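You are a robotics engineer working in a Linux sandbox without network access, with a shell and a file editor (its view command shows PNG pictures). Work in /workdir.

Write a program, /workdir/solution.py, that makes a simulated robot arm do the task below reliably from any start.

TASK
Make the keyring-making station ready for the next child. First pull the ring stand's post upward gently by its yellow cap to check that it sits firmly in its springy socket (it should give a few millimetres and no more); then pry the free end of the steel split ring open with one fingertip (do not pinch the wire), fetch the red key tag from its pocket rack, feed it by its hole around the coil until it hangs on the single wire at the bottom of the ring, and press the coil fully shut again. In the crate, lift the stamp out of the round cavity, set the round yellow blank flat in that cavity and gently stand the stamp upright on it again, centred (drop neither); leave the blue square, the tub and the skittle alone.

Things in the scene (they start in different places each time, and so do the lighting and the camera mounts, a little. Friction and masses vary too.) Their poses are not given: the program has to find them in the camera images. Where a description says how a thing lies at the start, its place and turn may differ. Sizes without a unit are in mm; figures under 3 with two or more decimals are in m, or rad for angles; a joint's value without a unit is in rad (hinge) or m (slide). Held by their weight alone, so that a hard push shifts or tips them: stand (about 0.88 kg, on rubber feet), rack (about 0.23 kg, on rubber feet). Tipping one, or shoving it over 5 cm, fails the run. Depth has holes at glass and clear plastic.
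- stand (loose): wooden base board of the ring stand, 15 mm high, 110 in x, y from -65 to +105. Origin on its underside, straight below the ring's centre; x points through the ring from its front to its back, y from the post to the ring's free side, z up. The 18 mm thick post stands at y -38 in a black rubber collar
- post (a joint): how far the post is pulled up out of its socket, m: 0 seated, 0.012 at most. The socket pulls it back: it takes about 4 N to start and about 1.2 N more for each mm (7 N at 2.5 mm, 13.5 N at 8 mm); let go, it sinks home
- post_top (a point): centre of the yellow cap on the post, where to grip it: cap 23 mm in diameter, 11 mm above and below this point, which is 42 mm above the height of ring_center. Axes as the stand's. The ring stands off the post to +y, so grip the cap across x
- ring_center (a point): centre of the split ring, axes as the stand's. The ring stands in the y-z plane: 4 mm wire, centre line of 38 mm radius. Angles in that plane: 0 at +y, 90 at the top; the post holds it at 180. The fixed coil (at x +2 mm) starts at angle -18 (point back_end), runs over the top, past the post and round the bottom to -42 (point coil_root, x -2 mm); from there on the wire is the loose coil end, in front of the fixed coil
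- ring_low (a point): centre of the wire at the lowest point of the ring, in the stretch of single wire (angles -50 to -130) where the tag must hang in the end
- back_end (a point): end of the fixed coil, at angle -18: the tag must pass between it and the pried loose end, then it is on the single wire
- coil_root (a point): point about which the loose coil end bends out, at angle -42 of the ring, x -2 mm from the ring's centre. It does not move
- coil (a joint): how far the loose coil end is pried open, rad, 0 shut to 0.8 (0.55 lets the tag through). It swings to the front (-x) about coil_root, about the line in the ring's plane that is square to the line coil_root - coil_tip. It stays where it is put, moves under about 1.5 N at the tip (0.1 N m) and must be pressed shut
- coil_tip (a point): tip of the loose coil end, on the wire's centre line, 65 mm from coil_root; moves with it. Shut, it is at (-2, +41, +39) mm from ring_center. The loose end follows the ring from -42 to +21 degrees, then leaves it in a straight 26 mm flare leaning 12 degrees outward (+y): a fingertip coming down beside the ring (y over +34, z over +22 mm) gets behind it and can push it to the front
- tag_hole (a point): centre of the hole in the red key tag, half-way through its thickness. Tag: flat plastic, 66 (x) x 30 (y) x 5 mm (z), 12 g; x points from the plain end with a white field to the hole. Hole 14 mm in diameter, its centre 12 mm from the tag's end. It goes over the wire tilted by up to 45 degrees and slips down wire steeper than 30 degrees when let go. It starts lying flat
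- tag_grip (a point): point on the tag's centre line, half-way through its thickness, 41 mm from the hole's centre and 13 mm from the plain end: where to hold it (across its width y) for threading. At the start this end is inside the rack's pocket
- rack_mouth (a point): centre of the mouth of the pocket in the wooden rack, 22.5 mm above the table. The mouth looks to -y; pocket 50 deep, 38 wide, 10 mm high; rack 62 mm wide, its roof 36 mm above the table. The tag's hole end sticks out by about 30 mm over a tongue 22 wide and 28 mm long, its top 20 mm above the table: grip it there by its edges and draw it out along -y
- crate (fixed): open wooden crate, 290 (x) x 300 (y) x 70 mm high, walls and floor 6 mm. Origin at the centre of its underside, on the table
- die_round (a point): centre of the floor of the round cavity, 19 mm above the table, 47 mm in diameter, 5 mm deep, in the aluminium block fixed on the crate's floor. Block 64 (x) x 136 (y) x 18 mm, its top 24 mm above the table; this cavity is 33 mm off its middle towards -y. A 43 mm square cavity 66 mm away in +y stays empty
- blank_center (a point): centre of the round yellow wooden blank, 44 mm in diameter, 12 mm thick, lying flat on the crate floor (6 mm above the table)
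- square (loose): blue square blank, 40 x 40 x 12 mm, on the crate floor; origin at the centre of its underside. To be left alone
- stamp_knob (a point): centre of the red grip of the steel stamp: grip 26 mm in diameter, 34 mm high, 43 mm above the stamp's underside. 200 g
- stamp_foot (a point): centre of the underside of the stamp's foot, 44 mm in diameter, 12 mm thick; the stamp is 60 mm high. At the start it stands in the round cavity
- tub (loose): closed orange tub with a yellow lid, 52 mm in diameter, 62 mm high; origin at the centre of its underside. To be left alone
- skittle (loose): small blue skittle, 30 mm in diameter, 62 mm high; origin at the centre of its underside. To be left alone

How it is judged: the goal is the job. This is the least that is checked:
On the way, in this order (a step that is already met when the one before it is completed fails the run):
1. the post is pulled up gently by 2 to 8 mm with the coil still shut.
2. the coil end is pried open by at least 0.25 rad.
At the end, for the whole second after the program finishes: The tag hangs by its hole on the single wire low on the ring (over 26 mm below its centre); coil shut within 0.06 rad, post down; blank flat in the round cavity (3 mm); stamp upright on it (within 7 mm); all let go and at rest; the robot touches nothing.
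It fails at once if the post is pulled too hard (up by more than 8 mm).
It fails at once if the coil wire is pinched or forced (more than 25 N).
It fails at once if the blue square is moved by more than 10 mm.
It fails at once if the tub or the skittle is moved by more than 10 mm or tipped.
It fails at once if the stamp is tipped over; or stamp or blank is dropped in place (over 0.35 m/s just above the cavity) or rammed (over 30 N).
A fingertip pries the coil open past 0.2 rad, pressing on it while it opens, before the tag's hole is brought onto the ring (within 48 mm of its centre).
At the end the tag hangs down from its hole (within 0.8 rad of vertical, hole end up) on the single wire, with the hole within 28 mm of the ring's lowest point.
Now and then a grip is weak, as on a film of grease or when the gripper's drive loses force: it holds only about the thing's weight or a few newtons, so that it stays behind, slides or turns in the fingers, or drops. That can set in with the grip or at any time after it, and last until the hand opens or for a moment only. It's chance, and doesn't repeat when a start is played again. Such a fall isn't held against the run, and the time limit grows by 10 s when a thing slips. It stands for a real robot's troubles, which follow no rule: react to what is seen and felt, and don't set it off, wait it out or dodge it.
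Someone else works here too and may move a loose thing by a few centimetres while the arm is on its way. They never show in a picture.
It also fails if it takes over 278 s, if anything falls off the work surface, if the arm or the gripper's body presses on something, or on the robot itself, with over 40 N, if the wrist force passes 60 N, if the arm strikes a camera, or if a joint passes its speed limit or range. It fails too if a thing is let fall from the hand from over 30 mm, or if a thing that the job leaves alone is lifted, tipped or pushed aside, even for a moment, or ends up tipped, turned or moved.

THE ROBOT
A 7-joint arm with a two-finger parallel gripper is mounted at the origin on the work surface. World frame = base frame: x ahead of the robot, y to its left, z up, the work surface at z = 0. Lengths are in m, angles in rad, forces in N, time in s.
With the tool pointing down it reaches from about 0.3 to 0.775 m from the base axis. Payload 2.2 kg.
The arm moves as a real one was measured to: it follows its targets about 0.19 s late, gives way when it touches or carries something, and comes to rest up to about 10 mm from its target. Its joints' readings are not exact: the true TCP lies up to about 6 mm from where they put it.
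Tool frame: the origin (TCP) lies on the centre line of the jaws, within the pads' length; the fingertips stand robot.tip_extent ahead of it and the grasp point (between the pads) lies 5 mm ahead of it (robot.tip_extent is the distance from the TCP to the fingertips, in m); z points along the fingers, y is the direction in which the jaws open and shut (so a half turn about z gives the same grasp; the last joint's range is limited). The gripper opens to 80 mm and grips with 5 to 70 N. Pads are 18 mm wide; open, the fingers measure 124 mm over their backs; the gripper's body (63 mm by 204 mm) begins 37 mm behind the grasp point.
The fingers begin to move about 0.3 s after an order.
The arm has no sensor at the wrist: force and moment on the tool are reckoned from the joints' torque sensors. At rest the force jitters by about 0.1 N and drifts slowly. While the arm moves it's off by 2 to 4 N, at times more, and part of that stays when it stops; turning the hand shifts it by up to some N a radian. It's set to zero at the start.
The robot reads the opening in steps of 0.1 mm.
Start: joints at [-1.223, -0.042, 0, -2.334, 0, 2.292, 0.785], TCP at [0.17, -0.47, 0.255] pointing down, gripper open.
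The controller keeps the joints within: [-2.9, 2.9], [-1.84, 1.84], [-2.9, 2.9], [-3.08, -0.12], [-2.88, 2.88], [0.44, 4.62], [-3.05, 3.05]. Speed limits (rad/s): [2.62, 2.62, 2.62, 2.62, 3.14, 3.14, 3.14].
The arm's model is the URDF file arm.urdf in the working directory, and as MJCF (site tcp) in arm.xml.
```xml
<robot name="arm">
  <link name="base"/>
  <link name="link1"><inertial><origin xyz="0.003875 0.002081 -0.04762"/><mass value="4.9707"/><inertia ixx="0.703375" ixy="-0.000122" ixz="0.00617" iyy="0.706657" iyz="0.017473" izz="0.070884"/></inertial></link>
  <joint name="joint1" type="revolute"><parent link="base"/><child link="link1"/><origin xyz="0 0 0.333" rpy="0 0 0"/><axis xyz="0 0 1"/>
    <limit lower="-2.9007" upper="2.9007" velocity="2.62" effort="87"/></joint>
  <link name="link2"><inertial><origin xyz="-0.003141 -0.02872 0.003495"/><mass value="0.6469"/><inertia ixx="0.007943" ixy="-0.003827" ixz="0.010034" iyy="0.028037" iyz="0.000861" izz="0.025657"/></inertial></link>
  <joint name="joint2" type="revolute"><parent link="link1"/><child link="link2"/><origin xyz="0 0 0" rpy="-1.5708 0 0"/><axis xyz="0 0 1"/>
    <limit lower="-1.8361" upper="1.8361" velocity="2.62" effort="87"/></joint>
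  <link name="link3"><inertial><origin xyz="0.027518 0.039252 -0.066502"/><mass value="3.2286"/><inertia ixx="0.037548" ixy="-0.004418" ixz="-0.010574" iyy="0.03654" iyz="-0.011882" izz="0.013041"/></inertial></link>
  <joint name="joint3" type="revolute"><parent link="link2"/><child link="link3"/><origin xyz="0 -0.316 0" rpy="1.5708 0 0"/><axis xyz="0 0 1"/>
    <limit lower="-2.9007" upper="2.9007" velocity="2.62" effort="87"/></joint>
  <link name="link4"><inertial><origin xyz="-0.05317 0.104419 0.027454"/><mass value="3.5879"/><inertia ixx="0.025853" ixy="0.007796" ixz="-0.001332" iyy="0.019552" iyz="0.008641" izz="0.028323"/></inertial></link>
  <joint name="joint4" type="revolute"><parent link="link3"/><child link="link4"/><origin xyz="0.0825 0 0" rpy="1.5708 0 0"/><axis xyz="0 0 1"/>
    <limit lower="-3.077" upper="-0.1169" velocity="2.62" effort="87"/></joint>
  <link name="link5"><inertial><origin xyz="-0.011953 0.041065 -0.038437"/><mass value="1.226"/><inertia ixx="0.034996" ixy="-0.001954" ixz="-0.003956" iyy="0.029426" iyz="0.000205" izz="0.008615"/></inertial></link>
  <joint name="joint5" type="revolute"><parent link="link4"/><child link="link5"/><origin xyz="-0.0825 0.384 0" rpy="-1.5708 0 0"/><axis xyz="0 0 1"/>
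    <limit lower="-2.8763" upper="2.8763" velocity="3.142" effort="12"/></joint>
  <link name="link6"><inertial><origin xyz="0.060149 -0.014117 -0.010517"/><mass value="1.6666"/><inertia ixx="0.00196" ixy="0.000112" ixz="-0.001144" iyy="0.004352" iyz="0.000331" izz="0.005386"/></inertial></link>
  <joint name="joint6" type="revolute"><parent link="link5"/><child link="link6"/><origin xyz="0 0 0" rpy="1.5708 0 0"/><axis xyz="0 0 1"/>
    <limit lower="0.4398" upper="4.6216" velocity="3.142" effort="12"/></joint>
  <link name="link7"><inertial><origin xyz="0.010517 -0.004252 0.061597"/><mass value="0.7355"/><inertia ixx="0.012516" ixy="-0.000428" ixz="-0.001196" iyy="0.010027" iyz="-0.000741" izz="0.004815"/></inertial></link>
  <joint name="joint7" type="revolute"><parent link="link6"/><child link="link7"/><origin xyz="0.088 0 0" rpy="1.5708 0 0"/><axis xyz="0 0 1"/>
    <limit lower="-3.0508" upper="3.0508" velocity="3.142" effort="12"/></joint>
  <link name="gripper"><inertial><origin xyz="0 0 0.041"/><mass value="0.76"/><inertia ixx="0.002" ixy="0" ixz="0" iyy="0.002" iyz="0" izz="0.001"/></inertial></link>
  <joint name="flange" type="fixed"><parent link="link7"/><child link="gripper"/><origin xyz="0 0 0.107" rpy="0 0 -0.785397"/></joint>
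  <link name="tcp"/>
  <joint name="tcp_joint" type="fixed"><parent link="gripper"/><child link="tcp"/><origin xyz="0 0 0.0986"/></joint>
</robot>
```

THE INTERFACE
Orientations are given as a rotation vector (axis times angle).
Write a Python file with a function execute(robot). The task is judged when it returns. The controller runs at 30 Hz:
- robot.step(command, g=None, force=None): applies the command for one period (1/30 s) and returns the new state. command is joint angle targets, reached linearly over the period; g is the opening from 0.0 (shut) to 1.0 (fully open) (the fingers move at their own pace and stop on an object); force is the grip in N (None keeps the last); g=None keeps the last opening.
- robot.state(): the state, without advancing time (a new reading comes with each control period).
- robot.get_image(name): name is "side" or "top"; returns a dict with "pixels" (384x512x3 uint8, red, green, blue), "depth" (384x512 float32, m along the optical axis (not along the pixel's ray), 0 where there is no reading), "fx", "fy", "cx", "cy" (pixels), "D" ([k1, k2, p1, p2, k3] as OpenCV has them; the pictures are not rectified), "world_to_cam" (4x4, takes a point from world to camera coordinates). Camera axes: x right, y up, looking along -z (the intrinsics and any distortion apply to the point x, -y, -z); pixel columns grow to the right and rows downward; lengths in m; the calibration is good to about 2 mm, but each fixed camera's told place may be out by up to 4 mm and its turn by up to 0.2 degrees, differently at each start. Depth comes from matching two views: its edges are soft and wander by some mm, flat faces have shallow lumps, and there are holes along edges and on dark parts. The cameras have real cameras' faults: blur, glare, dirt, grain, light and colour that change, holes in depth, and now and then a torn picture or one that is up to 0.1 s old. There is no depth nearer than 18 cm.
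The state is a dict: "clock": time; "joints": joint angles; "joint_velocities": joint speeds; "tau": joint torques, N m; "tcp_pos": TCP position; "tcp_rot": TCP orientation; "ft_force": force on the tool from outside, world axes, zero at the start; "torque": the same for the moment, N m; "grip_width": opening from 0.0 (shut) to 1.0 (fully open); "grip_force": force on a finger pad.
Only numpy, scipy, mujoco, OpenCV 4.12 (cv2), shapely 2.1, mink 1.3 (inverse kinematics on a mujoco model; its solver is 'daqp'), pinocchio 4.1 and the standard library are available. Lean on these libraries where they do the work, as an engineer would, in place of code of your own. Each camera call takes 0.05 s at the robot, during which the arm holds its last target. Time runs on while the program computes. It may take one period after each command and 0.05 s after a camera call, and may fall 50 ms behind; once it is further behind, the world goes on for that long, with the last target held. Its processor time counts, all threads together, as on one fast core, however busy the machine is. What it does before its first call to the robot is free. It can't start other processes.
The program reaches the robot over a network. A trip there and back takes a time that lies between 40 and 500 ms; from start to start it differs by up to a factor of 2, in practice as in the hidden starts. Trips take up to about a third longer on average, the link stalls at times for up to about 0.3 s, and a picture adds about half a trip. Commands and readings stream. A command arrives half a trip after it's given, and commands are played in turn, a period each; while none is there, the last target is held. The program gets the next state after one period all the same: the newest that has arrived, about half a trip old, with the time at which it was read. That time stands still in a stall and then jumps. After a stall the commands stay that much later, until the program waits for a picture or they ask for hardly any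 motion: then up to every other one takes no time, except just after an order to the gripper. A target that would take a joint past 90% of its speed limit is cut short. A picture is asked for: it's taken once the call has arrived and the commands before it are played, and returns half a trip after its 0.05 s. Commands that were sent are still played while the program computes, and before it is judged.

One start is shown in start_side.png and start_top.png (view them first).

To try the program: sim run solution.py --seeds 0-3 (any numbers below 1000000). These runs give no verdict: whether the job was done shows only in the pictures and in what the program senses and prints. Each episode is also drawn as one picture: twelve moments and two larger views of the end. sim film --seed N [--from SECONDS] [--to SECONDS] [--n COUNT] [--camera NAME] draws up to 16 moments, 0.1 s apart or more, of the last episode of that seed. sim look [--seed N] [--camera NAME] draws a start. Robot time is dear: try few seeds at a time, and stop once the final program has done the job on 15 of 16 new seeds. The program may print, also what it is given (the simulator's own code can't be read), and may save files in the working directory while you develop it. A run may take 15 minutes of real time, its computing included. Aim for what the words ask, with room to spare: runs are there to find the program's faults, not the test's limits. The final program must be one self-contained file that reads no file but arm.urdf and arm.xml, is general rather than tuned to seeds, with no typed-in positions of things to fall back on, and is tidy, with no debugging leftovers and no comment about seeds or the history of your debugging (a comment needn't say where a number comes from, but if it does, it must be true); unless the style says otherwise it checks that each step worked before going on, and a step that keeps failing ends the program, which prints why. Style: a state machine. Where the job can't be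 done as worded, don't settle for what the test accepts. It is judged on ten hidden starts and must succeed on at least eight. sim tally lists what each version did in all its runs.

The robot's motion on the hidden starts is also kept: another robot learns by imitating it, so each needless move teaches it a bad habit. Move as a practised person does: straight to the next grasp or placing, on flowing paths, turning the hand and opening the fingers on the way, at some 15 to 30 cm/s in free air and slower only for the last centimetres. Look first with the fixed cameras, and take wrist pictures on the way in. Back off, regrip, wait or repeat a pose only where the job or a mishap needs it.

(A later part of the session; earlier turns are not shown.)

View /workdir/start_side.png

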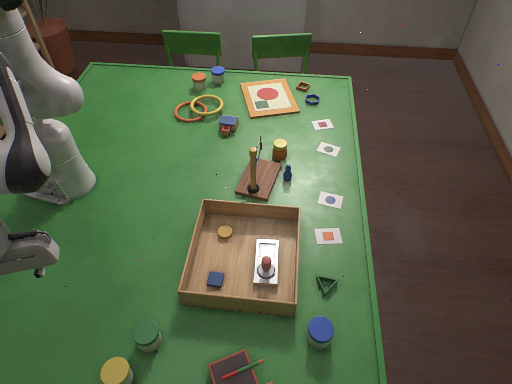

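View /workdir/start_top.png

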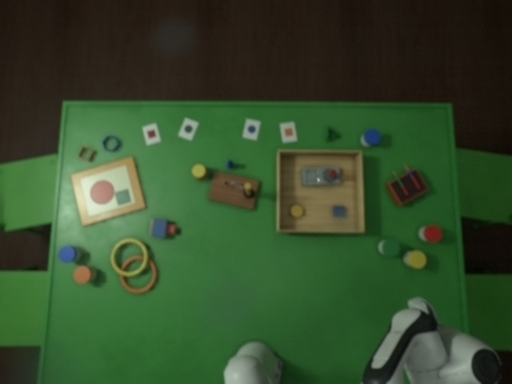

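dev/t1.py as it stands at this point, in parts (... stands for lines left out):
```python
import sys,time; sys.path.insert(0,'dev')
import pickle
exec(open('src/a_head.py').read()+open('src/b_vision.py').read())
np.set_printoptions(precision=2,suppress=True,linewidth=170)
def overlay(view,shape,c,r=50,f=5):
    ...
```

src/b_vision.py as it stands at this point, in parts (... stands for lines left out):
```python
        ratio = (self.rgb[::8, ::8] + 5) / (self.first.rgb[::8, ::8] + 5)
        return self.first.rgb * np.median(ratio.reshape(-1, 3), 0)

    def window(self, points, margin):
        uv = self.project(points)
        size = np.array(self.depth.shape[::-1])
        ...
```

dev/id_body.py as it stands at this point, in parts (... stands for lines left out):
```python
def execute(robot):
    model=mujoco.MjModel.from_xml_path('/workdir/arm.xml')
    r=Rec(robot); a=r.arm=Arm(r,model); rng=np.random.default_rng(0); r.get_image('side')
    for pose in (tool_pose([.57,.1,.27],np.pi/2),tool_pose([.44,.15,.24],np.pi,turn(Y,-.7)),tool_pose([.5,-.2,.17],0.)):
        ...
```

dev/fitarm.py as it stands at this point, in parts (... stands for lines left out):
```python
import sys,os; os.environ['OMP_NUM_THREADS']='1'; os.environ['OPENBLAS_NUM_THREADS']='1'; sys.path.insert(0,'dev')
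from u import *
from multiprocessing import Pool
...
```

```bash
cd /workdir; python - <<'E'
s=open('src/a_head.py').read()
a=s.index("def hand_shape"); b=s.index("def stand_shape")
s=s[:a]+'''def hand_shape(opening):
    """The hand's outline in the tool frame, as the side camera shows it."""
    shape = []
    for side in (-1, 1):
        def out(*ys):
            return [side * (opening / MM / 2 + y) for y in ys]
        shape += [('finger', np.vstack([box((-7, 7), out(3, 12), (0, 9.5)), box((-10.5, 10.5), out(14, 28), (-36,))])),
                  ('pad', box((-7, 7), out(0, 8.5), (-3, 9.5)))]
    body = np.vstack([box((-13.7, 13.7), (-89.5, 90.7), (-60, -33.2)), box((-13.4, 13.4), (-98.8, 100), (-60, -39.6))])
    return shape + [('wrist', box((-13.7, 13.7), (-98.8, 100), (-130, -60))), ('body', body)]


def hiding(shape):
    """The shape as something that only hides what lies behind it."""
    return [(None, points) for _, points in shape]


'''+s[b:]
s=s.replace("""RACK = (block_shape('rack', (-31, 31), (0, 56), (0, 36)) + [('tongue', box((-11, 11), (-28, 0), (0, 20)))])
""","""RACK = block_shape('rack', (-31, 31), (0, 56), (0, 30)) + [
    ('mouth', box((-19, 19), (0, 2), (20, 30))), ('tongue', box((-11, 11), (-28, 0), (0, 20)))]
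RACK_ROOF = block_shape('roof', (-31, 31), (0, 50), (30, 36))
""")
s=s.replace(" + [('cavity', cylinder(47, (24,)))]","")
s=s.replace("COIL_OPEN = 0.78","COIL_OPEN = 0.8")
s=s.replace("TAG_HOLE_END, TAG_PLAIN_END = 12 * MM, -54 * MM\nTAG_WIDTH = 30 * MM","TAG_PLAIN_END = -54 * MM\nTAG_WIDTH, TAG_THICKNESS = 30 * MM, 5 * MM\nTONGUE_TOP = 20 * MM")
s=s.replace("from scipy.interpolate import CubicSpline\n","").replace("Rotation, RotationSpline","Rotation")
s=s.replace("MAX_OPENING = 80 * MM\n","MAX_OPENING = 80 * MM\nHEIGHT_ERROR = -2.7 * MM  # true less reported height of the tool, found by touching known faces\n")
s=s.replace("""def stand_shape(coil):
    return BOARD + wire_shape('wire', FIXED_COIL) + wire_shape('wire', coil_swing(coil)(LOOSE_END)) + POST
""","""def loose_end_shape(coil):
    return wire_shape('loose end', coil_swing(coil)(LOOSE_END))


def stand_shape(coil):
    return BOARD + wire_shape('wire', FIXED_COIL) + loose_end_shape(coil) + POST


def tag_in_rack(across, out, yaw):
    \"\"\"The tag's pose in the rack's frame, with its hole `out` from the mouth.\"\"\"
    return planar(across, -out, yaw - np.pi / 2, TONGUE_TOP + TAG_THICKNESS / 2)


def rack_shape(tag):
    sticking_out = [(colour, np.minimum(tag(points), (1, 0, 1))) for colour, points in TAG if colour != 'field']
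    return RACK + sticking_out + RACK_ROOF
""")
open('src/a_head.py','w').write(s)

s=open('src/c_arm.py').read()
s=s.replace("self.offset = np.zeros(3)","self.offset = HEIGHT_ERROR * Z")
s=s.replace("self.push = np.zeros(3)  # force that","self.push = np.zeros(6)  # force and moment that").replace("jacobian[:3].T @ self.push","jacobian.T @ self.push")
a=s.index("    TURN_RATE"); b=s.index("\n",a)+1; s=s[:a]+s[b:]
a=s.index("    def move(self"); b=s.index("    def wait(self")
s=s[:a]+'''    def move(self, *legs, until=None, push=None, ease=0.5):
        """Flows through legs of (pose, speed), changing to `push` on the way.

        Stops early, and returns True, once `until()` holds.
        """
        knots = np.array([to_coordinates(self.target)] + [to_coordinates(pose.moved(-self.offset)) for pose, _ in legs])
        travel, turning = (np.linalg.norm(part, axis=1) for part in np.hsplit(np.diff(knots, axis=0), 2))
        speeds = np.array([speed for _, speed in legs])
        durations = np.maximum(travel / speeds, turning / np.minimum(0.3 + 10 * speeds, 1.2))
        times = np.r_[0, np.cumsum(durations + 1e-6)]
        kernel = np.hanning(round(ease / DT) + 2)[1:-1]
        clock = np.arange(1 - len(kernel), np.ceil(times[-1] / DT) + len(kernel)) * DT
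        path = [np.convolve(np.interp(clock, times, column), kernel / kernel.sum(), 'valid') for column in knots.T]
        pushes = np.linspace(self.push, self.push if push is None else push, len(path[0]))
        for coordinates, self.push in zip(np.transpose(path)[1:], pushes[1:]):
            self.tick(from_coordinates(coordinates))
            if until is not None and until():
                return True
        return False

    @contextmanager
    def yielding(self, *directions):
        """Lets the tool give way, like a spring, along these directions."""
        self.stiff = np.eye(3) - sum(np.outer(d, d) for d in directions)
        try:
            yield
        finally:
            self.stiff = np.eye(3)

    def relax(self, push=NO_PUSH):
        """Takes the place where the tool has stopped as its target."""
        self.move((Pose(self.tool().p, self.target.R), 0.03), push=push, ease=0.15)
        self.sent.extend([self.sent[-1]] * len(self.sent))

    def come_to_rest(self):
        self.wait(self.lag * DT)
        self.wait(1.5, lambda: self.drift(4) < 0.15 * MM)

'''+s[b:]
s=s.replace("class Arm:","""NO_PUSH = np.zeros(6)


def wrench(force, lever=(0, 0, 0)):
    return np.r_[force, np.cross(lever, force)]


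class Arm:""")
s=s.replace("self.push = np.zeros(6)  #","self.push = NO_PUSH  #")
s=s.replace("    def force(self","""    def pad_force(self):
        return self.state['grip_force']

    def force(self""")
open('src/c_arm.py','w').write(s)
s=open('src/a_head.py').read().replace("from collections import Counter, deque\n","from collections import Counter, deque\nfrom contextlib import contextmanager\n"); open('src/a_head.py','w').write(s)
E
cat > src/d_scene.py <<'E'

# ---------------------------------------------------------------- what is where

class Setback(Exception):
    """A step did not work.  `then` is the state that can put it right, if not the step itself."""

    def __init__(self, reason, then=None):
        super().__init__(reason)
        self.then = then


def found(what, result, least):
    pose, score = result
    if score < least:
        raise Setback(f'cannot find the {what}')
    return pose


def nudged(pose, values):
    """The pose shifted by values[:2] and, if there is a third value, turned about the vertical."""
    return Pose(pose.p + (*values[:2], 0), turn(Z, values[2] if len(values) > 2 else 0) @ pose.R)


class Scene:
    """Poses of the things, in the frame of the top camera's calibration."""

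    def __init__(self, robot, arm):
        self.robot, self.arm = robot, arm
        self.first = {}  # by camera: the survey's picture
        self.shifts = {}  # by area: where the side camera sees the world, against the top camera
        self.stand = self.rack = self.tag = self.crate = self.die = self.stamp = self.blank = None
        self.coil = 0.0
        self.tag_in_rack = True
        self.stamp_in_cavity = True
        self.map = None

    def look(self, area, *cameras):
        views = [View(name, self.robot.get_image(name), self.first.get(name)) for name in cameras]
        for view in views:
            if view.name == 'side' and area in self.shifts:
                view.shift = self.shifts[area]
        return views

    def survey(self, *areas):
        """Finds everything in these areas ('ring', 'crate'), with the arm out of the way."""
        top, = self.look(None, 'top')
        started = self.robot.state()['clock']
        side, = self.look(None, 'side')
        if self.map is None:
            trip = (self.robot.state()['clock'] - started - 0.05) / 1.5
            self.arm.lag = round(min(trip, 0.5) / DT) + 3
        self.map = Map(top, self.arm.skeleton())
        crate = self.crate or found('crate', search_crate(self.map), 0.2)
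        margin = (CRATE_HALF - np.abs(self.map.local(crate))).min(2)
        if 'ring' in areas:
            self.survey_ring(side, top, margin < 0)
        if 'crate' in areas:
            self.survey_crate(side, top, crate, margin > 0.025)
        self.first = {'side': side, 'top': top}
        self.survey_pixels = side.rgb.copy()
        side.shift = self.shifts['ring']
        side.erase(placed(self.stand, loose_end_shape(self.coil)))

    def register(self, area, side, top, shape, guess):
        """Fits a shape's pose together with the area's shift between the two cameras."""
        across = side.to_camera.R[:2]
        side.shift = np.zeros(3)
        values, match = fit([side, top], lambda v, view: placed(
            nudged(guess, v[:3]).moved((view is side) * v[3:] @ across), shape), np.zeros(5), (0.01, 0.01, 0.1, 0.01, 0.01))
        if min(match) < 0.1 or norm(values[3:]) > 0.02:
            raise Setback(f'the two cameras disagree about the {area}')
        side.shift = self.shifts[area] = values[3:] @ across
        return nudged(guess, values[:3])

    def survey_ring(self, side, top, outside_crate):
        guess = found('ring stand', search_stand(self.map), 0.4)
        self.stand = self.register('ring', side, top, stand_shape(self.coil), guess)
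        if self.tag_in_rack:
            guess = found('rack', search_rack(self.map, outside_crate), 0.35)
            post = placed(self.stand, POST)
            values, _ = fit([side, top], lambda v, _: placed(nudged(guess, v[:3]), rack_shape(tag_in_rack(*v[3:]))) + post,
                            (0, 0, 0, 0, 0.018, 0), (0.01, 0.01, 0.15, 0.002, 0.003, 0.04),
                            focus=('rack side', 'tongue', 'tag'), blurs=(1.5, 1.5, 0.7, 0.7, 0, 0))
            self.rack = nudged(guess, values[:3])
            self.tag = self.rack @ tag_in_rack(*values[3:])

    def survey_crate(self, side, top, crate, inside):
        if self.stamp_in_cavity:
            guess = found('die block', search_die(self.map, crate, inside), 0.4)
            self.die = self.register('crate', side, top, DIE + placed(Pose(CAVITY_FLOOR * Z), STAMP), guess)
            self.stamp = self.die.moved(CAVITY_FLOOR * Z)
            self.crate = self.refine([side, top], CRATE, crate, (0.01, 0.01, 0.1))[0]
        side.shift = self.shifts['crate']
        x, y = np.moveaxis(self.map.local(self.die) / MM, 2, 0)
        free = inside & ~rectangle((-48, 48), (-51, 117))(x, y) & (np.linalg.norm(self.map.xy - self.stamp.p[:2], axis=2) > 0.038)
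        guess = found('blank', search_blank(self.map, free), 0.2).moved(CRATE_FLOOR * Z)
        self.blank = self.refine([side, top], BLANK, guess, (0.008, 0.008))[0]
        self.square = found('blue square', search_square(self.map, free), 0.2)

    @staticmethod
    def refine(views, shape, pose, spread, front=(), **options):
        """Fits the shape's place on its level.  `front` is drawn over it."""
        values, match = fit(views, lambda v, _: placed(nudged(pose, v), shape) + list(front), np.zeros(len(spread)), spread,
                            focus=[colour for colour, _ in shape], **options)
        return nudged(pose, values), match

    def hand(self, offset=0.0):
        return placed(self.arm.tool().moved(offset), hand_shape(self.arm.width()))

    def sight_hand(self, side):
        """Measures where the cameras see the hand against where the joints put it."""
        self.arm.state = self.robot.state()
        values, (match,) = fit([side], lambda v, _: self.hand(np.r_[v, 0]), (0, 0), (0.01, 0.01),
                               focus=('body', 'pad', 'finger'), backdrop=True)
        if match < 0.3 or norm(self.arm.offset[:2] + values) > 0.02:
            raise Setback('cannot make out the hand')
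        self.arm.offset = self.arm.offset + np.r_[values, 0]

    def has_moved(self, side, shape):
        """Whether what the survey's picture shows of this shape now lies elsewhere."""
        reach = 20
        window = side.window(np.vstack([points for _, points in shape]), reach + 3)
        arm = placed(self.arm.tool(), [(None, box((-30, 30), (-110, 110), (-250, -30)))]) + hiding(self.hand())
        mask = paint(side, window, shape + arm, {colour: 1.0 for colour, _ in shape} | {None: 0.0}, 1)
        inner = (slice(reach, -reach),) * 2
        mask = cv2.dilate((mask[inner] > 0.5).astype(np.float32), np.ones((3, 3)))
        then, now = (image[window] - cv2.GaussianBlur(image[window], (0, 0), 3) for image in (self.survey_pixels, side.rgb))
        scores = np.nan_to_num(cv2.matchTemplate(now, then[inner], cv2.TM_CCORR_NORMED, mask=mask))
        here = scores[reach - 1:reach + 2, reach - 1:reach + 2].max()
        return mask.sum() > 60 and scores.max() > max(here + 0.05, 0.4)

    def sight_coil(self, side, guess, behind=(), front=()):
        """Measures how far the coil stands open."""
        post = hiding(placed(self.stand, POST))
        results = [fit([side], lambda v, _: list(behind) + placed(self.stand, loose_end_shape(v[0])) + post + list(front),
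                       (start,), (0.15,), focus=('loose end',), blurs=(0.7, 0.7, 0, 0, 0), backdrop=True)
                   for start in guess]
        (angle,), (match,) = max(results, key=lambda result: result[1])
        return angle, match

    def sight_held_tag(self, views, grip):
        """Pose of the tag, which the tool is thought to hold at `grip`, and how well it matches."""
        tool = self.arm.tool()
        wire = placed(self.stand, loose_end_shape(self.coil))
        hand = self.hand()
        near, far = (hand[:2], hand[2:4]) if tool.R[1, 1] > 0 else (hand[2:4], hand[:2])

        def pose(v):
            return (tool @ Pose(GRASP * Z, turn(Y, v[3])) @ Pose(-GRASP * Z) @ grip).moved(v[:3])

        def scene(v, view):
            fingers_over = far + near if view.name == 'top' else near
            behind = wire + ([] if view.name == 'top' else far)
            return behind + placed(pose(v), TAG) + placed(Pose(v[:3]), fingers_over + hand[4:])
        values, match = fit(views, scene, np.zeros(4), (0.006, 0.006, 0.006, 0.1), focus=('tag', 'tag side'),
                            blurs=(1.5, 1.5, 0.7, 0.7, 0, 0, 0), backdrop=True)
        return pose(values), match

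    def obstacles(self):
        """Points on everything that stands up from the table."""
        up = self.map.height > 0.03
        up[::2] = up[:, ::2] = False
        heights = cv2.dilate(self.map.height, np.ones((3, 3)))
        clutter = np.column_stack([self.map.xy[up], np.minimum(heights[up], CRATE_RIM)])
        stand = np.vstack([FIXED_COIL, coil_swing(self.coil)(LOOSE_END), cylinder(23, range(-100, 54, 17), (0, -38), 6)])
        return np.vstack([clutter, self.stand(stand)])


def clearance(poses, points, opening, load=None):
    """Distance from the hand, in each of the poses, to the nearest of the points."""
    half = opening / MM / 2
    boxes = [((0, half, -2), (9, half + 15, 13.6)), ((0, half + 3, -33), (10.5, half + 24, -2)),
             ((0, 0, -108), (21, 104, -32.4)), ((0, 0, -108), (31.5, 55, -65)),
             ((0, 0, -150), (33, 90, -100)), ((0, 0, -300), (46, 46, -100))] + ([load] if load else [])
    local = np.array([pose.inv()(points) for pose in poses], np.float32) / MM
    local[..., :2] = np.abs(local[..., :2])
    nearest = np.inf
    for low, high in np.array(boxes, np.float32):
        gaps = np.maximum(np.where((low > 0) | (Z > 0), low - local, -np.inf), local - high)
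        distance = np.linalg.norm(np.maximum(gaps, 0), axis=2) + np.minimum(gaps.max(2), 0)
        nearest = np.minimum(nearest, distance.min(1))
    return nearest * MM

E
python - <<'E'
s=open('/workdir/src/b_vision.py').read()
s=s.replace('''    def window(self''','''    def erase(self, shape):
        """Paints a thin shape over with its surroundings."""
        window = self.window(np.vstack([points for _, points in shape]), 8)
        mask = paint(self, window, shape, {colour: 1.0 for colour, _ in shape}, 1) > 0.1
        mask = cv2.dilate(mask.astype(np.uint8), np.ones((1, 3)))
        self.rgb[window] = cv2.inpaint(self.rgb[window].astype(np.uint8), mask, 2, cv2.INPAINT_TELEA)

    def window(self''')
s=s.rstrip()+'''


def search_square(m, allowed):
    return m.search([(m.blueness > 0.05, circle(18), circle(36))], 36, [0], allowed)

'''
open('/workdir/src/b_vision.py','w').write(s)
E
cat > src/e_job.py <<'E'

# ---------------------------------------------------------------- the job

FAST, BRISK, SLOW, CREEP = 0.27, 0.12, 0.045, 0.02
TRIES = 4

# The tag's way onto the ring, for a coil open by 0.78: shift of its hole from the wire along the
# tag (mm), then its pitch, yaw and roll (degrees), at each distance along the wire from the tip (mm).
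FEED = {0: (0, 44, 0, 0), 26: (0, 44, 0, 0), 38: (0, 46, 0, 0), 50: (-1.5, 47, 0, 2), 57: (-3, 47, 0, 10),
        66: (-0.6, 45, -32, 16), 72: (0, 44, -50, 13), 80: (0, 45, -52, 11)}


def feed_pose(distance, coil):
    """The tag's pose in the ring's frame; a negative distance is before the wire's tip."""
    loose = coil_swing(coil)(LOOSE_END)
    lead_in = loose[0] + (loose[0] - loose[1]) / norm(loose[0] - loose[1]) * 0.05
    wire = np.vstack([lead_in, loose, ring_points(np.arange(-50, -91, -10), -2 * MM)])
    along = np.r_[0, np.cumsum(np.linalg.norm(np.diff(wire, axis=0), axis=1))] / MM - 50
    shift, pitch, yaw, roll = (np.interp(distance, list(FEED), column) for column in zip(*FEED.values()))
    R = Rotation.from_euler('ZYX', (yaw, -pitch, -roll), degrees=True).as_matrix()
    return Pose([np.interp(distance, along, column) for column in wire.T], R) @ Pose(shift * MM * X)


class Job:
    """The states.  Each returns the next one, or raises a Setback."""

    def __init__(self, robot, model):
        self.arm = Arm(robot, model)
        self.scene = Scene(robot, self.arm)
        self.tag_grip = None  # the tag's pose in the tool frame

    def run(self):
        state, setbacks = self.survey, Counter()
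        while state is not None:
            try:
                state = state()
            except Setback as setback:
                name = state.__name__
                setbacks[name] += 1
                print(f'{self.arm.state["clock"]:.0f} s, {name}: {setback}')
                if setbacks[name] == TRIES:
                    print(f'Giving up: {name} has failed {TRIES} times.')
                    return
                state = setback.then or state
        print('The station is ready.')

    # -- moves that the states share

    def nearest_grasp(self, point, yaw, tilt=None):
        """Tool pose with its grasp point at `point`: of the two alike, the one that turns the wrist less."""
        poses = [tool_pose(point, yaw + half, tilt) @ Pose(-GRASP * Z) for half in (0, np.pi)]
        now = self.arm.reference.q[6]
        return min(poses, key=lambda pose: abs(wrist_angle(pose) - now) + 10 * (abs(wrist_angle(pose)) > 2.5))

    def travel(self, goal, first=(), load=None, until=None):
        """Goes to `goal` after the legs `first`, in an arc that is no higher than it has to be."""
        arm, points = self.arm, self.scene.obstacles()
        start = first[-1][0] if first else arm.aim()
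        a, b = to_coordinates(start), to_coordinates(goal)
        points = points[np.all((points > np.minimum(a, b)[:3] - 0.2) & (points < np.maximum(a, b)[:3] + 0.2), 1)]
        opening = max(arm.opening, arm.width())
        needed = min(0.025, 0.8 * clearance([start, goal], points, opening, load).min())
        for height, share in [(0, 0.3)] + [(h, s) for h in np.arange(0.1, 0.3, 0.03) for s in (0.25, 0.0)]:
            knots = np.array([a, a + share * (b - a), b - share * (b - a), b])
            if height > min(a[2], b[2]) or height == 0:
                knots[1:3, 2] = np.maximum(knots[1:3, 2], height)
                samples = np.vstack([np.linspace(p, q, n) for p, q, n in zip(knots, knots[1:], (5, 10, 5))])
                if clearance(map(from_coordinates, samples), points, opening, load).min() >= needed:
                    break
        return arm.move(*first, *[(from_coordinates(knot), FAST) for knot in knots[1:]], until=until)

    def hover(self, pose, area, shape, what, first=()):
        """Goes to a pose just above a thing, checks that it is still there, and sights the hand."""
        self.travel(pose, first)
        self.arm.wait(0.1)
        side, = self.scene.look(area, 'side')
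        self.scene.sight_hand(side)
        if self.scene.has_moved(side, shape):
            self.survey_again(area)
            raise Setback(f'the {what} has been moved')

    def survey_again(self, area):
        """Draws back towards the arm's base, where it hides nothing, for a new survey."""
        now = self.arm.aim()
        yaw = to_coordinates(now)[3]
        self.travel(tool_pose((0.31, 0.4 * now.p[1], 0.27), yaw), [(now.moved(0.03 * Z), BRISK)])
        self.arm.wait(0.2)
        self.scene.survey(area)

    def descend(self, pose, speed=SLOW):
        """Lowers the open hand round a thing, unless a finger meets something on the way."""
        arm = self.arm
        start = arm.aim()
        legs = (pose.moved(min(0.012, start.p[2] - pose.p[2]) * Z), 2 * speed), (pose, speed)
        if arm.move(*legs, until=lambda: arm.pad_force() > 1) or arm.settle(until=lambda: arm.pad_force() > 1):
            arm.move((start, BRISK))
            raise Setback('a finger met something on the way down')

    def grasp(self, width, force):
        """Closes on something `width` wide and says whether it is between the fingers."""
        self.arm.grip(width - 12 * MM, force)
        self.arm.wait_for_fingers()
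        return self.holds(width)

    def holds(self, width):
        return abs(self.arm.width() - width) < 3 * MM

    def release(self, opening):
        self.arm.grip(opening)
        width = self.arm.width()
        self.arm.wait(2, lambda: self.arm.width() > width + 2 * MM or self.arm.width() > opening - MM)

    def set_down(self, pose):
        """Lowers what is held until it stands; returns by how much the tool has stopped above `pose`."""
        arm = self.arm
        with arm.yielding(Z):
            arm.move((pose.moved(0.005 * Z), SLOW), (pose.moved(-0.003 * Z), CREEP), push=NO_PUSH)
            arm.come_to_rest()
        return arm.tool().p[2] - pose.p[2]

    def at_ring(self, x, y, tip_z):
        """Upright tool pose with the jaws across the ring's plane, from the fingertips' place in its frame."""
        stand = self.scene.stand
        return tool_pose(stand((x, y, tip_z + TIP)), stand.yaw + np.pi / 2)

    # -- the ring

    def survey(self):
        self.scene.survey('ring', 'crate')
        return self.pull_post

    def pull_post(self):
        arm, scene = self.arm, self.scene
        arm.grip(44 * MM)
        grasp = self.at_ring(*CAP[:2], CAP[2] - 8 * MM)
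        self.hover(grasp.moved(0.04 * Z), 'ring', placed(scene.stand, BOARD + POST), 'stand')
        self.descend(grasp)
        with arm.yielding(X, Y, Z):
            held = self.grasp(23 * MM, 60)
        if held:
            lift, force = 3.2 * MM, 7.8
            start, seated = arm.aim(), arm.tool().p[2]
            # The stand's weight acts beside the post: bear its moment, too, so that the board stays level.
            pull = wrench(force * Z, scene.stand.R @ mm(0, 45, 0))
            with arm.yielding(Z):
                arm.move((start.moved(lift * Z), 0.003), push=pull, until=lambda: arm.tool().p[2] > seated + 7 * MM)
                arm.come_to_rest()
                rise = arm.tool().p[2] - seated
                arm.move((start, 0.007), push=NO_PUSH, ease=0.3)
                arm.come_to_rest()
            slid = arm.tool().p[2] - seated
            held = rise < 4.8 * MM or (rise < 7 * MM and slid < 0.8 * MM)
        self.release(44 * MM)
        if not held or rise < 2.5 * MM:
            arm.move((grasp.moved(0.04 * Z), BRISK))
            raise Setback('the post did not give' if held else 'the cap was not held firmly')
        print(f'The post gives {rise / MM:.1f} mm at about {force:.0f} N.')
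        return self.pry_coil

    def pry_coil(self):
        """With the ring between the open fingers, the back finger's tip draws the flare to the front."""
        arm, scene = self.arm, self.scene
        opening = 44 * MM
        arm.grip(opening)
        touch = COIL_ROOT + (COIL_TIP - COIL_ROOT) * 0.86 + mm(2, 3.5, 0)

        def fingertip_at(point):
            return self.at_ring(point[0] - opening / 2, *point[1:])
        start = self.at_ring(0, *touch[1:])
        if abs(scene.stand.inv()(arm.aim().p)[0]) > 0.005 or arm.aim().p[2] > start.p[2] + 0.01:
            self.hover(start.moved(0.04 * Z), 'ring', placed(scene.stand, BOARD + POST), 'stand')
        arm.move((start, BRISK), (fingertip_at(touch + 4 * MM * X), SLOW))
        arc = [coil_swing(angle)(touch) for angle in np.linspace(0, COIL_OPEN, 9)]
        arm.move(*[(fingertip_at(point), 0.03) for point in arc])
        arm.settle(patience=0.8)
        end = fingertip_at(arc[-1])
        arm.move((end.moved(scene.stand.R @ mm(5, 0, 8)), SLOW), (end.moved(scene.stand.R @ mm(5, 0, 45)), BRISK))
        side, = scene.look('ring', 'side')
        scene.coil, _ = scene.sight_coil(side, (0.76, 0.55), behind=scene.hand())
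        print('coil', scene.coil, _)
        if scene.coil < 0.68:
            raise Setback('the coil is not open far enough')
        return self.draw_tag

    def tag_grasp(self, tag, along, obstacles, sweep=0.0):
        """Grasp across the tag's edges, `along` it from the hole, rolled if the hand's body needs room."""
        point = tag((along, 0, 0)) + (TIP - GRASP - 3 * MM) * Z
        options = []
        for roll in np.radians([0, 3, -3, 6, -6]):
            grasp = tool_pose(point, tag.yaw + np.pi, turn(tag.R[:, 0], roll)) @ Pose(-GRASP * Z)
            poses = [grasp.moved(shift * tag.R[:, 0]) for shift in np.linspace(0, sweep, 4)]
            options.append((min(clearance(poses, obstacles, 44 * MM).min(), 8 * MM), grasp))
        return max(options, key=lambda option: option[0])[1]

    def draw_tag(self):
        """Draws the tag out by its hole end as far as the tongue will carry it."""
        arm, scene = self.arm, self.scene
        arm.grip(46 * MM)
        points = scene.obstacles()
        grasp = self.tag_grasp(scene.tag, 0, points[points[:, 2] > 0.045], 0.04)
        self.hover(grasp.moved(0.035 * Z), 'ring', placed(scene.rack, RACK + RACK_ROOF), 'rack')
        self.descend(grasp)
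        if not self.grasp(TAG_WIDTH, 20):
            self.release(46 * MM)
            arm.move((grasp.moved(0.035 * Z), BRISK))
            raise Setback('the tag is not between the fingers')
        held = arm.tool().inv() @ scene.tag
        inside = scene.rack.inv()(scene.tag(TAG_PLAIN_END * X))[1]
        arm.move((grasp.moved(scene.rack.R @ (0, 6 * MM - inside, 0)), SLOW))
        arm.settle()
        self.release(44 * MM)
        scene.tag = arm.tool() @ held
        return self.take_tag

    def take_tag(self):
        """Slides the fingers back to the tag's plain end and takes it there."""
        arm, scene = self.arm, self.scene
        out = scene.rack.inv()(arm.aim().p)[1] + 13.5 * MM
        arm.move((arm.aim().moved(scene.rack.R @ (0, -out, 0)), SLOW))
        arm.settle()
        if not self.grasp(TAG_WIDTH, 40):
            raise Setback('the tag is not between the fingers')
        grip = arm.tool().inv() @ scene.tag
        self.tag_grip = Pose(grip.p * (1, 0, 1), tool_pose((0, 0, 0), np.pi).R)
        scene.tag_in_rack = False
        return self.thread_tag

    def holding_tag_at(self, distance):
        return self.scene.stand @ feed_pose(distance, self.scene.coil) @ self.tag_grip.inv()

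    def thread_tag(self):
        arm, scene = self.arm, self.scene
        out = arm.aim().moved(scene.rack.R @ mm(0, -12, 0))
        self.travel(self.holding_tag_at(-18), [(out, SLOW), (out.moved(0.025 * Z), BRISK)], ((0, 0, 6), (50, 15, 14)))
        arm.settle(1.5 * MM)
        views = scene.look('ring', 'side', 'top')
        tag, match = scene.sight_held_tag(views, self.tag_grip)
        seen = arm.tool().inv() @ tag
        print('tag', (seen.p - self.tag_grip.p) / MM, turn_between(self.tag_grip.R, seen.R), match)
        print('coil', scene.sight_coil(views[0], (scene.coil,), front=placed(tag, TAG)))
        arm.offset = arm.offset + arm.tool().R[:, 1] * seen.p[1]
        self.tag_grip = Pose(seen.p * (1, 0, 1), seen.R)
        arm.move((self.holding_tag_at(-9), SLOW))
        arm.settle()
        arm.move(*[(self.holding_tag_at(d), 0.03 if d < 45 else CREEP) for d in np.arange(-4, 81, 4)], ease=0.3)
        arm.settle()
        self.release(46 * MM)
        return self.shut_coil

    def shut_coil(self):
        """With the ring between the wide-open fingers, the front finger's pad presses the tip home."""
        arm, scene = self.arm, self.scene
        away = arm.aim() @ Pose(-0.03 * Z)

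        def pad_at(angle, gap=0.0):
            x, y, z = coil_swing(angle)(COIL_TIP)
            return self.at_ring(x - 2 * MM - gap + MAX_OPENING / 2, y + 2 * MM, z - 8 * MM)
        start = pad_at(scene.coil, 9 * MM)
        arm.move((away, SLOW))
        arm.grip(MAX_OPENING)
        arm.move((start.moved(scene.stand.R @ mm(0, 40, 10)), BRISK), (start, BRISK))
        arm.move(*[(pad_at(angle), 0.035) for angle in np.linspace(scene.coil, 0.1, 8)], (pad_at(0, -2.5 * MM), 0.015))
        arm.settle(patience=0.8)
        clear = pad_at(0, 10 * MM)
        arm.move((clear, SLOW), (clear.moved(0.04 * Z), BRISK))
        side, = scene.look('ring', 'side')
        scene.coil, _ = scene.sight_coil(side, (0.0, 0.2), behind=scene.hand())
        print('coil', scene.coil, _)
        return self.park_stamp

    # -- the crate

    def crate_obstacles(self):
        scene = self.scene
        corners = (CRATE_HALF - 6 * MM) * [(1, 1), (1, -1), (-1, -1), (-1, 1), (1, 1)]
        outline = np.vstack([np.linspace(a, b, 36) for a, b in zip(corners, corners[1:])])
        walls = np.vstack([np.column_stack([outline, np.full(len(outline), z)]) for z in mm(70, 55, 40)])
        return np.vstack([scene.crate(walls), scene.square(cylinder(56, (18,)))])

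    def blank_grasp(self, centre, lean_to, lean):
        """Grasp on the blank's rim, the hand leaning by `lean` towards the bearing `lean_to`."""
        towards = np.array([np.cos(lean_to), np.sin(lean_to), 0])
        lowest_corner = 9 * MM * (np.sin(lean) + np.cos(lean))
        point = centre + (lowest_corner + 4 * MM) * Z - 9 * MM * (np.cos(lean) - np.sin(lean)) * min(1, 2 * lean) * towards
        return self.nearest_grasp(point, lean_to, turn(np.cross(Z, towards), lean))

    def plan_blank(self):
        """Grasps for taking the blank and laying it in the cavity that keep the hand clear of the walls."""
        scene, points = self.scene, self.crate_obstacles()
        if not scene.stamp_in_cavity:
            points = np.vstack([points, scene.stamp(cylinder(30, (20, 40, 60), n=8))])
        block = scene.die(box(np.linspace(-32, 32, 5), np.linspace(-35, 101, 9), (24,)))
        inward = scene.crate.p - scene.blank.p
        bearings = np.arctan2(inward[1], inward[0]) + degrees_range(-60, 61, 4)
        best = None
        for lean in np.radians([0, 20, 26, 32, 38, 44]):
            takes = [self.blank_grasp(scene.blank.p, bearing, lean) for bearing in bearings]
            room = clearance(takes, np.vstack([points, block]), 60 * MM)
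            if best is None or room.max() > best[0]:
                best = room.max(), takes[room.argmax()], bearings[room.argmax()], lean
            if room.max() > 7 * MM:
                break
        room, take, bearing, lean = best
        turns = degrees_range(-100, 101, 5)
        held = take.inv() @ Pose(scene.blank.p)
        lays = [planar(*scene.die.p[:2], angle, CAVITY_FLOOR) @ held.inv() for angle in turns]
        fits = np.minimum(clearance(lays, points, 56 * MM), 12 * MM) - 2 * MM * np.abs(turns)
        fits[[abs(wrist_angle(lay) - wrist_angle(take)) > 2 or abs(wrist_angle(lay)) > 2.6 for lay in lays]] = -1
        print('blank', room, np.degrees(lean), fits.max(), np.degrees(turns[fits.argmax()]))
        if min(room, fits.max()) < 0:
            raise Setback('there is no room for the hand at the blank')
        return take, lays[fits.argmax()]

    def parking_place(self):
        """The nearest place on the crate's floor where the stamp is out of the way."""
        scene = self.scene
        take, lay = self.plan_blank()
        spots = scene.crate(box(range(-85, 86, 10), range(-110, 111, 10), (6,)))
        outside_block = np.abs(scene.die.inv()(spots)[:, :2] - mm(0, 33)) - mm(32, 68)
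        carry = np.linspace(scene.blank.p, scene.die.p, 12)[:, :2]
        room = np.min([np.linalg.norm(np.maximum(outside_block, 0), axis=1) - 22 * MM,
                       np.linalg.norm(spots[:, :2] - scene.square.p[:2], axis=1) - 54 * MM,
                       np.linalg.norm(spots[:, None, :2] - carry, axis=2).min(1) - 48 * MM], 0)
        stamp = np.vstack([cylinder(44, (12,), n=8), cylinder(26, (36, 60), n=8)])
        for i in np.flatnonzero(room > 0):
            room[i] = min(room[i], clearance([take, lay], spots[i] + stamp, 60 * MM).min())
        best = np.argmax(np.minimum(room, 16 * MM) - 0.02 * np.linalg.norm(spots - scene.die.p, axis=1))
        print('park', room[best], scene.crate.inv()(spots[best]))
        if room[best] < 2 * MM:
            raise Setback('there is no place to stand the stamp')
        return spots[best]

    def move_stamp(self, place, first=()):
        """Carries the stamp, low down, and stands it with its foot at `place`."""
        arm, scene = self.arm, self.scene
        arm.grip(50 * MM)
        grasp = self.nearest_grasp(scene.stamp.p + (KNOB_HEIGHT + 2 * MM) * Z, scene.crate.yaw + np.pi / 2)
        self.travel(grasp.moved(0.042 * Z), first)
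        arm.wait(0.1)
        side, = scene.look('crate', 'side')
        scene.sight_hand(side)
        self.descend(grasp)
        if not self.grasp(KNOB_DIAMETER, 40):
            raise Setback('the stamp is not between the fingers')
        goal = grasp.moved(place - scene.stamp.p)
        height = max(place[2], BLOCK_TOP) + 12 * MM - scene.stamp.p[2] + grasp.p[2]
        above = [Pose((*pose.p[:2], height), pose.R) for pose in (grasp, goal)]
        arm.move((grasp.moved(0.001 * Z), CREEP), push=wrench(STAMP_WEIGHT * Z), ease=0.15)
        arm.move((above[0], SLOW), (above[1], 0.16), (goal.moved(0.009 * Z), BRISK), ease=0.4)
        arm.settle()
        print('stamp down', self.set_down(goal) / MM)
        arm.relax()
        self.release(50 * MM)
        scene.stamp = Pose(place)

    def park_stamp(self):
        self.move_stamp(self.parking_place())
        self.scene.stamp_in_cavity = False
        return self.lay_blank

    def lay_blank(self):
        arm, scene = self.arm, self.scene
        take, lay = self.plan_blank()
        arm.grip(60 * MM)
        arm.move((arm.aim().moved(0.045 * Z), BRISK), (take.moved(0.06 * Z), FAST))
        side, top = scene.look('crate', 'side', 'top')
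        self.descend(take)
        if not self.grasp(BLANK_DIAMETER, 25):
            raise Setback('the blank is not between the fingers')
        lay = lay @ take.inv() @ arm.tool()
        arm.move((take.moved(0.045 * Z), BRISK), (lay.moved(0.035 * Z), 0.18), (lay.moved(0.011 * Z), BRISK))
        arm.settle(0.5 * MM)
        high = self.set_down(lay)
        print('blank down', high / MM)
        if high > 2.5 * MM:
            centre = arm.aim()
            spiral = [(centre.moved((1 * MM + 2 * MM * a / (2 * np.pi)) * np.array([np.cos(a), np.sin(a), 0])), 0.012)
                      for a in np.arange(0, 5 * np.pi, 0.4)]
            with arm.yielding(Z):
                seated = arm.move(*spiral, ease=0.15, until=lambda: arm.tool().p[2] < lay.p[2] + 2.5 * MM)
                arm.come_to_rest()
            print('spiral', seated, (arm.tool().p - lay.p) / MM)
        arm.relax()
        self.release(56 * MM)
        scene.blank = scene.die.moved(CAVITY_FLOOR * Z)
        return self.replace_stamp

    def replace_stamp(self):
        arm, scene = self.arm, self.scene
        self.move_stamp(scene.blank.p + BLANK_THICKNESS * Z, [(arm.aim().moved(0.05 * Z), BRISK)])
        arm.move((arm.aim().moved(0.06 * Z), BRISK))
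        scene.look('crate', 'side')
        return None


def execute(robot):
    folder = os.path.dirname(os.path.abspath(globals().get('__file__', 'solution.py')))
    Job(robot, mujoco.MjModel.from_xml_path(os.path.join(folder, 'arm.xml'))).run()
E
python - <<'E'
s=open('/workdir/src/c_arm.py').read()
a=s.index("    def settle("); b=s.index("    def grip(")
s=s[:a]+'''    def settle(self, tolerance=0.8 * MM, patience=2.0, until=lambda: False):
        """Waits until the tool rests at its target; returns True if `until()` ends the wait."""
        def there():
            return norm(self.stiff @ (self.target.p - self.state['tcp_pos'])) < tolerance and self.drift(3) < tolerance / 2
        self.wait(patience, lambda: there() or until())
        return until()

'''+s[b:]
open('/workdir/src/c_arm.py','w').write(s)
E
cat > dev/build.sh <<'E'
#!/bin/bash
cd /workdir; cat src/a_head.py src/b_vision.py src/c_arm.py src/d_scene.py src/e_job.py > dev/sol.py; cat dev/sol.py dev/rec.py dev/recrun.py > dev/run.py
E
chmod +x dev/build.sh
cat > dev/recrun.py <<'E'
def execute(robot):
    import functools, traceback
    np.set_printoptions(precision=3,suppress=True)
    r=Rec(robot); job=Job(r,mujoco.MjModel.from_xml_path('/workdir/arm.xml')); r.arm=job.arm
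    def wrap(n):
        f=getattr(job,n)
        @functools.wraps(f)
        def g(*a,**k): r.mark(n); return f(*a,**k)
        setattr(job,n,g)
    for n,f in vars(Job).items():
        if callable(f) and f.__code__.co_argcount==1 and n not in('run','crate_obstacles','plan_blank','parking_place'): wrap(n)
    gi=r.get_image
    def get(n):
        im=gi(n); sc=job.scene
        im['know']={k:(v.p.copy(),v.R.copy()) for k,v in list(vars(sc).items())+[('grip',job.tag_grip)] if isinstance(v,Pose)}|dict(coil=sc.coil,offset=job.arm.offset.copy(),shifts=dict(sc.shifts))
        return im
    r.get_image=get
    try: job.run()
    except Exception: print(traceback.format_exc())
    finally:
        try: get('side'); get('top')
        finally: r.save('run')
E
cat > dev/tf.py <<'E'
"""Runs the job on the private stand-in, with vision replaced by truth plus errors."""
import os; os.environ['OMP_NUM_THREADS']='1'; os.environ['OPENBLAS_NUM_THREADS']='1'
import sys,time,pickle,io,contextlib; sys.path.insert(0,'/workdir/dev')
os.system('/workdir/dev/build.sh')
import sol; from sol import *
from fake import Fake
np.set_printoptions(precision=2,suppress=True,linewidth=170)
LAY=[dict(stand=(.5737,.143,-.245),rack=(.5047,.3168,.035),crate=(.527,-.2015,-.066),die=(.5918,-.2353,-.089),blank=(.4498,-.270),square=(.469,-.135),tub=(.655,.31)),
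dict(stand=(.6288,.086,-.21),rack=(.508,.3077,-.3),crate=(.582,-.217,.03),die=(.6486,-.236,-.05),blank=(.517,-.286),square=(.513,-.145),tub=(.70,.25)),
dict(stand=(.581,.163,-.21),rack=(.4715,.2885,-.3),crate=(.535,-.183,-.024),die=(.6036,-.189,0),blank=(.4725,-.1115),square=(.47,-.24),tub=(.64,.32)),
dict(stand=(.594,.14,.175),rack=(.474,.286,-.09),crate=(.5027,-.166,-.01),die=(.5568,-.2046,-.07),blank=(.4425,-.2357),square=(.445,-.09),tub=(.61,.30)),
dict(stand=(.5328,.116,.012),rack=(.4975,.2933,-.277),crate=(.597,-.244,.09),die=(.6558,-.262,.04),blank=(.533,-.183),square=(.527,-.305),tub=(.575,.265)),
dict(stand=(.6105,.1257,-.123),rack=(.4204,.282,-.22),crate=(.494,-.151,.069),die=(.552,-.177,-.04),blank=(.4275,-.0755),square=(.435,-.22),tub=(.65,.275))]
def body(r,n): b=r.d.body(n); return Pose(b.xpos,b.xmat.reshape(3,3).copy())
class Truth(Scene):
    def err(s,sig,z=0): return s.robot.rng.normal(0,s.noise*sig,3)*[1,1,z]*MM
    def look(s,area,*c):
        for n in c: s.robot.get_image(n)
        return [None]*len(c)
    def flat(s,n,z=None,e=.7):
        b=body(s.robot,n); return planar(*b.p[:2],b.yaw,b.p[2] if z is None else z).moved(s.err(e))
    def survey(s,*areas):
        r=s.robot; s.look(None,'a','b'); s.arm.lag=round(r.trip*30)+3
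        s.stand=s.flat('stand',RING_HEIGHT); s.rack=s.flat('rack',0); s.tag=s.flat('tag',e=1); s.crate=s.flat('crate'); s.die=s.flat('die'); s.stamp=s.flat('stamp'); s.blank=s.flat('blank'); s.square=s.flat('square',0)
        if s.stamp_in_cavity: s.stamp=s.die.moved(CAVITY_FLOOR*Z)
    def obstacles(s):
        stand = np.vstack([FIXED_COIL, coil_swing(s.coil)(LOOSE_END), cylinder(23, range(-100, 54, 17), (0, -38), 6)])
        return np.vstack([s.stand(stand),body(s.robot,'tub')(np.vstack([cylinder(52,(62,)),cylinder(25,(62,))])),s.crate(box(range(-145,146,10),(-150,150),(70,))),s.crate(box((-145,145),range(-150,151,10),(70,))),s.rack(box((-31,0,31),(0,25,56),(36,)))])
    def sight_hand(s,side): s.arm.offset=s.err(.8,.5)
    def has_moved(s,*a): return False
    def sight_coil(s,*a,**k): return s.robot.d.joint('coil').qpos[0]+s.err(15)[0],1
    def sight_held_tag(s,v,g): return body(s.robot,'tag').moved(s.err(1,1)),[1,1]
exec(open('/workdir/dev/tf_extra.py').read())
def one(a):
    seed,noise=a; rng=np.random.default_rng(seed); P=dict(LAY[seed%6],mass=.88*rng.uniform(.85,1.15),mu_wire=rng.uniform(.2,.5),out=rng.uniform(.027,.033))
    r=Fake(P,seed,rng.uniform(.17,.34)); sol.Scene=Truth; Truth.noise=noise; sol.HEIGHT_ERROR=0
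    job=Job(r,mujoco.MjModel.from_xml_path('/workdir/arm.xml')); st=dict(post=0,coil=0,tilt=0,q7=0,qv=0,q4=0); L=[]
    def hook(r):
        d=r.d; tl=np.degrees(np.arccos(min(1,d.body('stand').xmat[8])))
        for k,v in dict(post=d.joint('post').qpos[0]*1e3,coil=d.joint('coil').qpos[0],tilt=tl,q7=abs(d.qpos[6]),q4=-d.qpos[3],qv=np.abs(d.qvel[:7]).max()).items(): st[k]=round(max(st[k],float(v)),2)
        L.append((d.time,tl,d.joint('coil').qpos[0],body(r,'ring').inv()(body(r,'tag').p)*1e3,r.F.copy(),{k:round(v,1) for k,v in r.pk.items() if 'world' not in k and 'crate' not in k and 'die' not in k and v>.3}))
        mishap(r,job,seed)
    r.hook=hook; o=io.StringIO()
    with contextlib.redirect_stdout(o):
        try: job.run()
        except Exception:
            import traceback; print(traceback.format_exc())
    for i in range(30): r.period()
    ring=body(r,'ring'); t=ring.inv()@body(r,'tag'); die=body(r,'die'); b=body(r,'blank'); sp=body(r,'stamp')
    ok=dict(tag=t.p[2]<-.026 and norm(t.p-[0,0,-.038])<.028 and t.R[2,0]>.7,coil=r.d.joint('coil').qpos[0]<.06,post=2<st['post']<8,blank=abs(b.p[2]-.019)<.001 and b.R[2,2]>.999,stamp=norm(sp.p-b.p-.012*Z)<.007)
    pk={k:round(v,1) for k,v in r.peak.items() if ('gripper' in k or 'tag' in k and('coil' in k or 'ring' in k) or k in('coil-fL','coil-fR','fL-ring','fR-ring','blank-die','blank-stamp') or 'f' in k and ('rack' in k or 'square' in k or 'tub' in k or 'stand' in k))}
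    pickle.dump(L,open(f'/tmp/f{seed}.pkl','wb'))
    return f"== {seed} {'OK' if all(ok.values()) else 'FAIL '+str([k for k in ok if not ok[k]])} t={r.d.time:.0f} {st} tag {t.p*1e3} coil {r.d.joint('coil').qpos[0]:.3f} moved {(body(r,'stand').p[:2]-P['stand'][:2])*1e3}\n   { {k:float(v) for k,v in pk.items()} }\n"+(o.getvalue() if V or not all(ok.values()) else '')
if __name__=='__main__':
    from multiprocessing import Pool
    V=len(sys.argv)>4
    for x in Pool(4).imap(one,[(s,float(sys.argv[3])) for s in range(int(sys.argv[1]),int(sys.argv[2]))]): print(x,end='')
E
echo "def mishap(r,job,seed): pass" > dev/tf_extra.py; time python dev/tf.py 0 6 0 v
```

```text
== 0 OK t=76 {'post': 3.25, 'coil': 0.79, 'tilt': 0.37, 'q7': 1.3, 'qv': 3.97, 'q4': 2.65} tag [ -2.46   3.03 -42.7 ] coil -0.000 moved [-0.52 -3.13]
   {'fR-ring': 62.6, 'fL-ring': 60.8, 'coil-fL': 1.8, 'ring-tag': 0.5, 'coil-fR': 4.5, 'blank-die': 9.6, 'blank-stamp': 9.4}
The post gives 3.9 mm at about 8 N.
coil 0.7866195419269901 1
tag [-0.61  0.42 -0.69] [-0.   -0.   -0.01] [1, 1]
coil (np.float64(0.7866195375695797), 1)
coil -0.00033477724788735796 1
blank 0.0039286865 44.0 0.00850934160031947 100.0
park 0.0212117750197649 [ 0.08 -0.11  0.01]
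stamp down 0.13721255027385193
blank 0.0039286865 44.0 0.00850934160031947 100.0
blank down 0.5687951896059181
stamp down -0.48460569302836987
The station is ready.
== 1 OK t=83 {'post': 3.25, 'coil': 0.77, 'tilt': 0.35, 'q7': 1.38, 'qv': 3.94, 'q4': 2.55} tag [ -0.9   -1.85 -42.87] coil -0.000 moved [-0.79 -1.38]
   {'fR-ring': 61.9, 'fL-ring': 60.5, 'coil-fL': 1.9, 'ring-tag': 1.0, 'coil-fR': 3.8, 'blank-die': 10.9, 'blank-stamp': 10.8}
The post gives 3.9 mm at about 8 N.
coil 0.7657364772627019 1
tag [-0.09  0.26 -0.09] [-0.  0. -0.] [1, 1]
coil (np.float64(0.7657364712468918), 1)
coil -0.00025141834240501043 1
blank 0.008476701 44.0 0.008683874525518902 95.0
park 0.01687663048505783 [ 0.09 -0.1   0.01]
stamp down 0.1516909523061466
blank 0.008476701 44.0 0.008683874525518902 95.0
blank down 0.7210360268688903
stamp down -0.19720996191875673
The station is ready.
== 2 OK t=77 {'post': 2.73, 'coil': 0.77, 'tilt': 0.82, 'q7': 2.12, 'qv': 1.62, 'q4': 2.65} tag [ -4.09   1.77 -42.4 ] coil -0.001 moved [-1.38 -1.85]
   {'fR-ring': 62.0, 'fL-ring': 60.5, 'coil-fL': 2.0, 'ring-tag': 0.5, 'coil-fR': 3.5, 'blank-die': 9.7, 'blank-stamp': 9.6}
The post gives 4.2 mm at about 8 N.
coil 0.7707600302871153 1
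tag [-0.09  0.13  0.05] [ 0.05 -0.   -0.  ] [1, 1]
coil (np.float64(0.770760023928177), 1)
coil -0.0005966693345004761 1
blank 0.008749546 44.0 0.008683874525518902 -95.0
park 0.016788713268562162 [-0.02 -0.11  0.01]
stamp down 0.21252568850821385
blank 0.008749546 44.0 0.008683874525518902 -95.0
blank down 0.32162615961806723
stamp down 0.026336388562711588
The station is ready.
== 3 OK t=84 {'post': 2.36, 'coil': 0.76, 'tilt': 1.45, 'q7': 1.13, 'qv': 3.24, 'q4': 2.61} tag [ -2.21   2.09 -42.84] coil -0.001 moved [-1.31 -0.81]
   {'fR-ring': 61.9, 'fL-ring': 60.5, 'coil-fL': 2.0, 'ring-tag': 2.2, 'coil-fR': 5.2, 'blank-die': 10.8, 'blank-stamp': 10.6}
The post gives 5.6 mm at about 8 N.
coil 0.764905635418335 1
tag [-0.23 -0.07 -0.76] [ 0. -0. -0.] [1, 1]
coil (np.float64(0.7649056280543269), 1)
coil -0.0005078112437647567 1
blank 0.010817112 44.0 0.009032940375917769 85.0
park 0.022948557510972023 [0.05 0.11 0.01]
stamp down 0.2805617226286361
blank 0.010817112 44.0 0.009032940375917769 85.0
blank down 0.16772398628460417
stamp down 0.008271785427060863
The station is ready.
== 4 OK t=75 {'post': 3.16, 'coil': 0.79, 'tilt': 0.15, 'q7': 2.15, 'qv': 2.01, 'q4': 2.66} tag [ -0.9   -1.71 -42.71] coil -0.001 moved [-0.04 -0.5 ]
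   {'fR-ring': 61.8, 'fL-ring': 60.6, 'coil-fL': 1.9, 'ring-tag': 0.4, 'coil-fR': 3.2, 'blank-die': 11.4, 'blank-stamp': 11.3}
The post gives 3.6 mm at about 8 N.
coil 0.7858615204774267 1
tag [-0.36  0.19 -0.09] [ 0.11 -0.   -0.  ] [1, 1]
coil (np.float64(0.7858615166999044), 1)
coil -0.0005415170568323883 1
blank 0.008695527 38.0 0.0062534975589450354 -85.0
park 0.01853327266871929 [-0.01 -0.1   0.01]
stamp down 0.09157926531869198
blank 0.008695527 38.0 0.0062534975589450354 -85.0
blank down 0.4748171426616904
stamp down 0.41736462784065786
The station is ready.
== 5 OK t=80 {'post': 3.15, 'coil': 0.8, 'tilt': 0.2, 'q7': 2.13, 'qv': 1.72, 'q4': 2.59} tag [ -1.83  -1.98 -42.71] coil -0.001 moved [-0.23 -1.3 ]
   {'fR-ring': 62.4, 'fL-ring': 60.4, 'coil-fL': 3.3, 'ring-tag': 0.6, 'coil-fR': 3.5, 'blank-die': 11.5, 'blank-stamp': 11.4}
The post gives 3.7 mm at about 8 N.
coil 0.8005601795330604 1
tag [-0.07  0.29 -0.05] [-0.  0. -0.] [1, 1]
coil (np.float64(0.8005605618604131), 1)
coil -0.0005525335983101869 1
blank 0.006434681 44.0 0.0011463218631451756 -75.0
park 0.012404263960994664 [-0.01 -0.11  0.01]
stamp down 0.38456522906694934
blank 0.006434681 44.0 0.0011463218631451756 -75.0
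blank down 0.2021569458833597
stamp down 0.16711700387725403
The station is ready.

real	0m28.661s
user	1m25.037s
sys	0m0.217s
```

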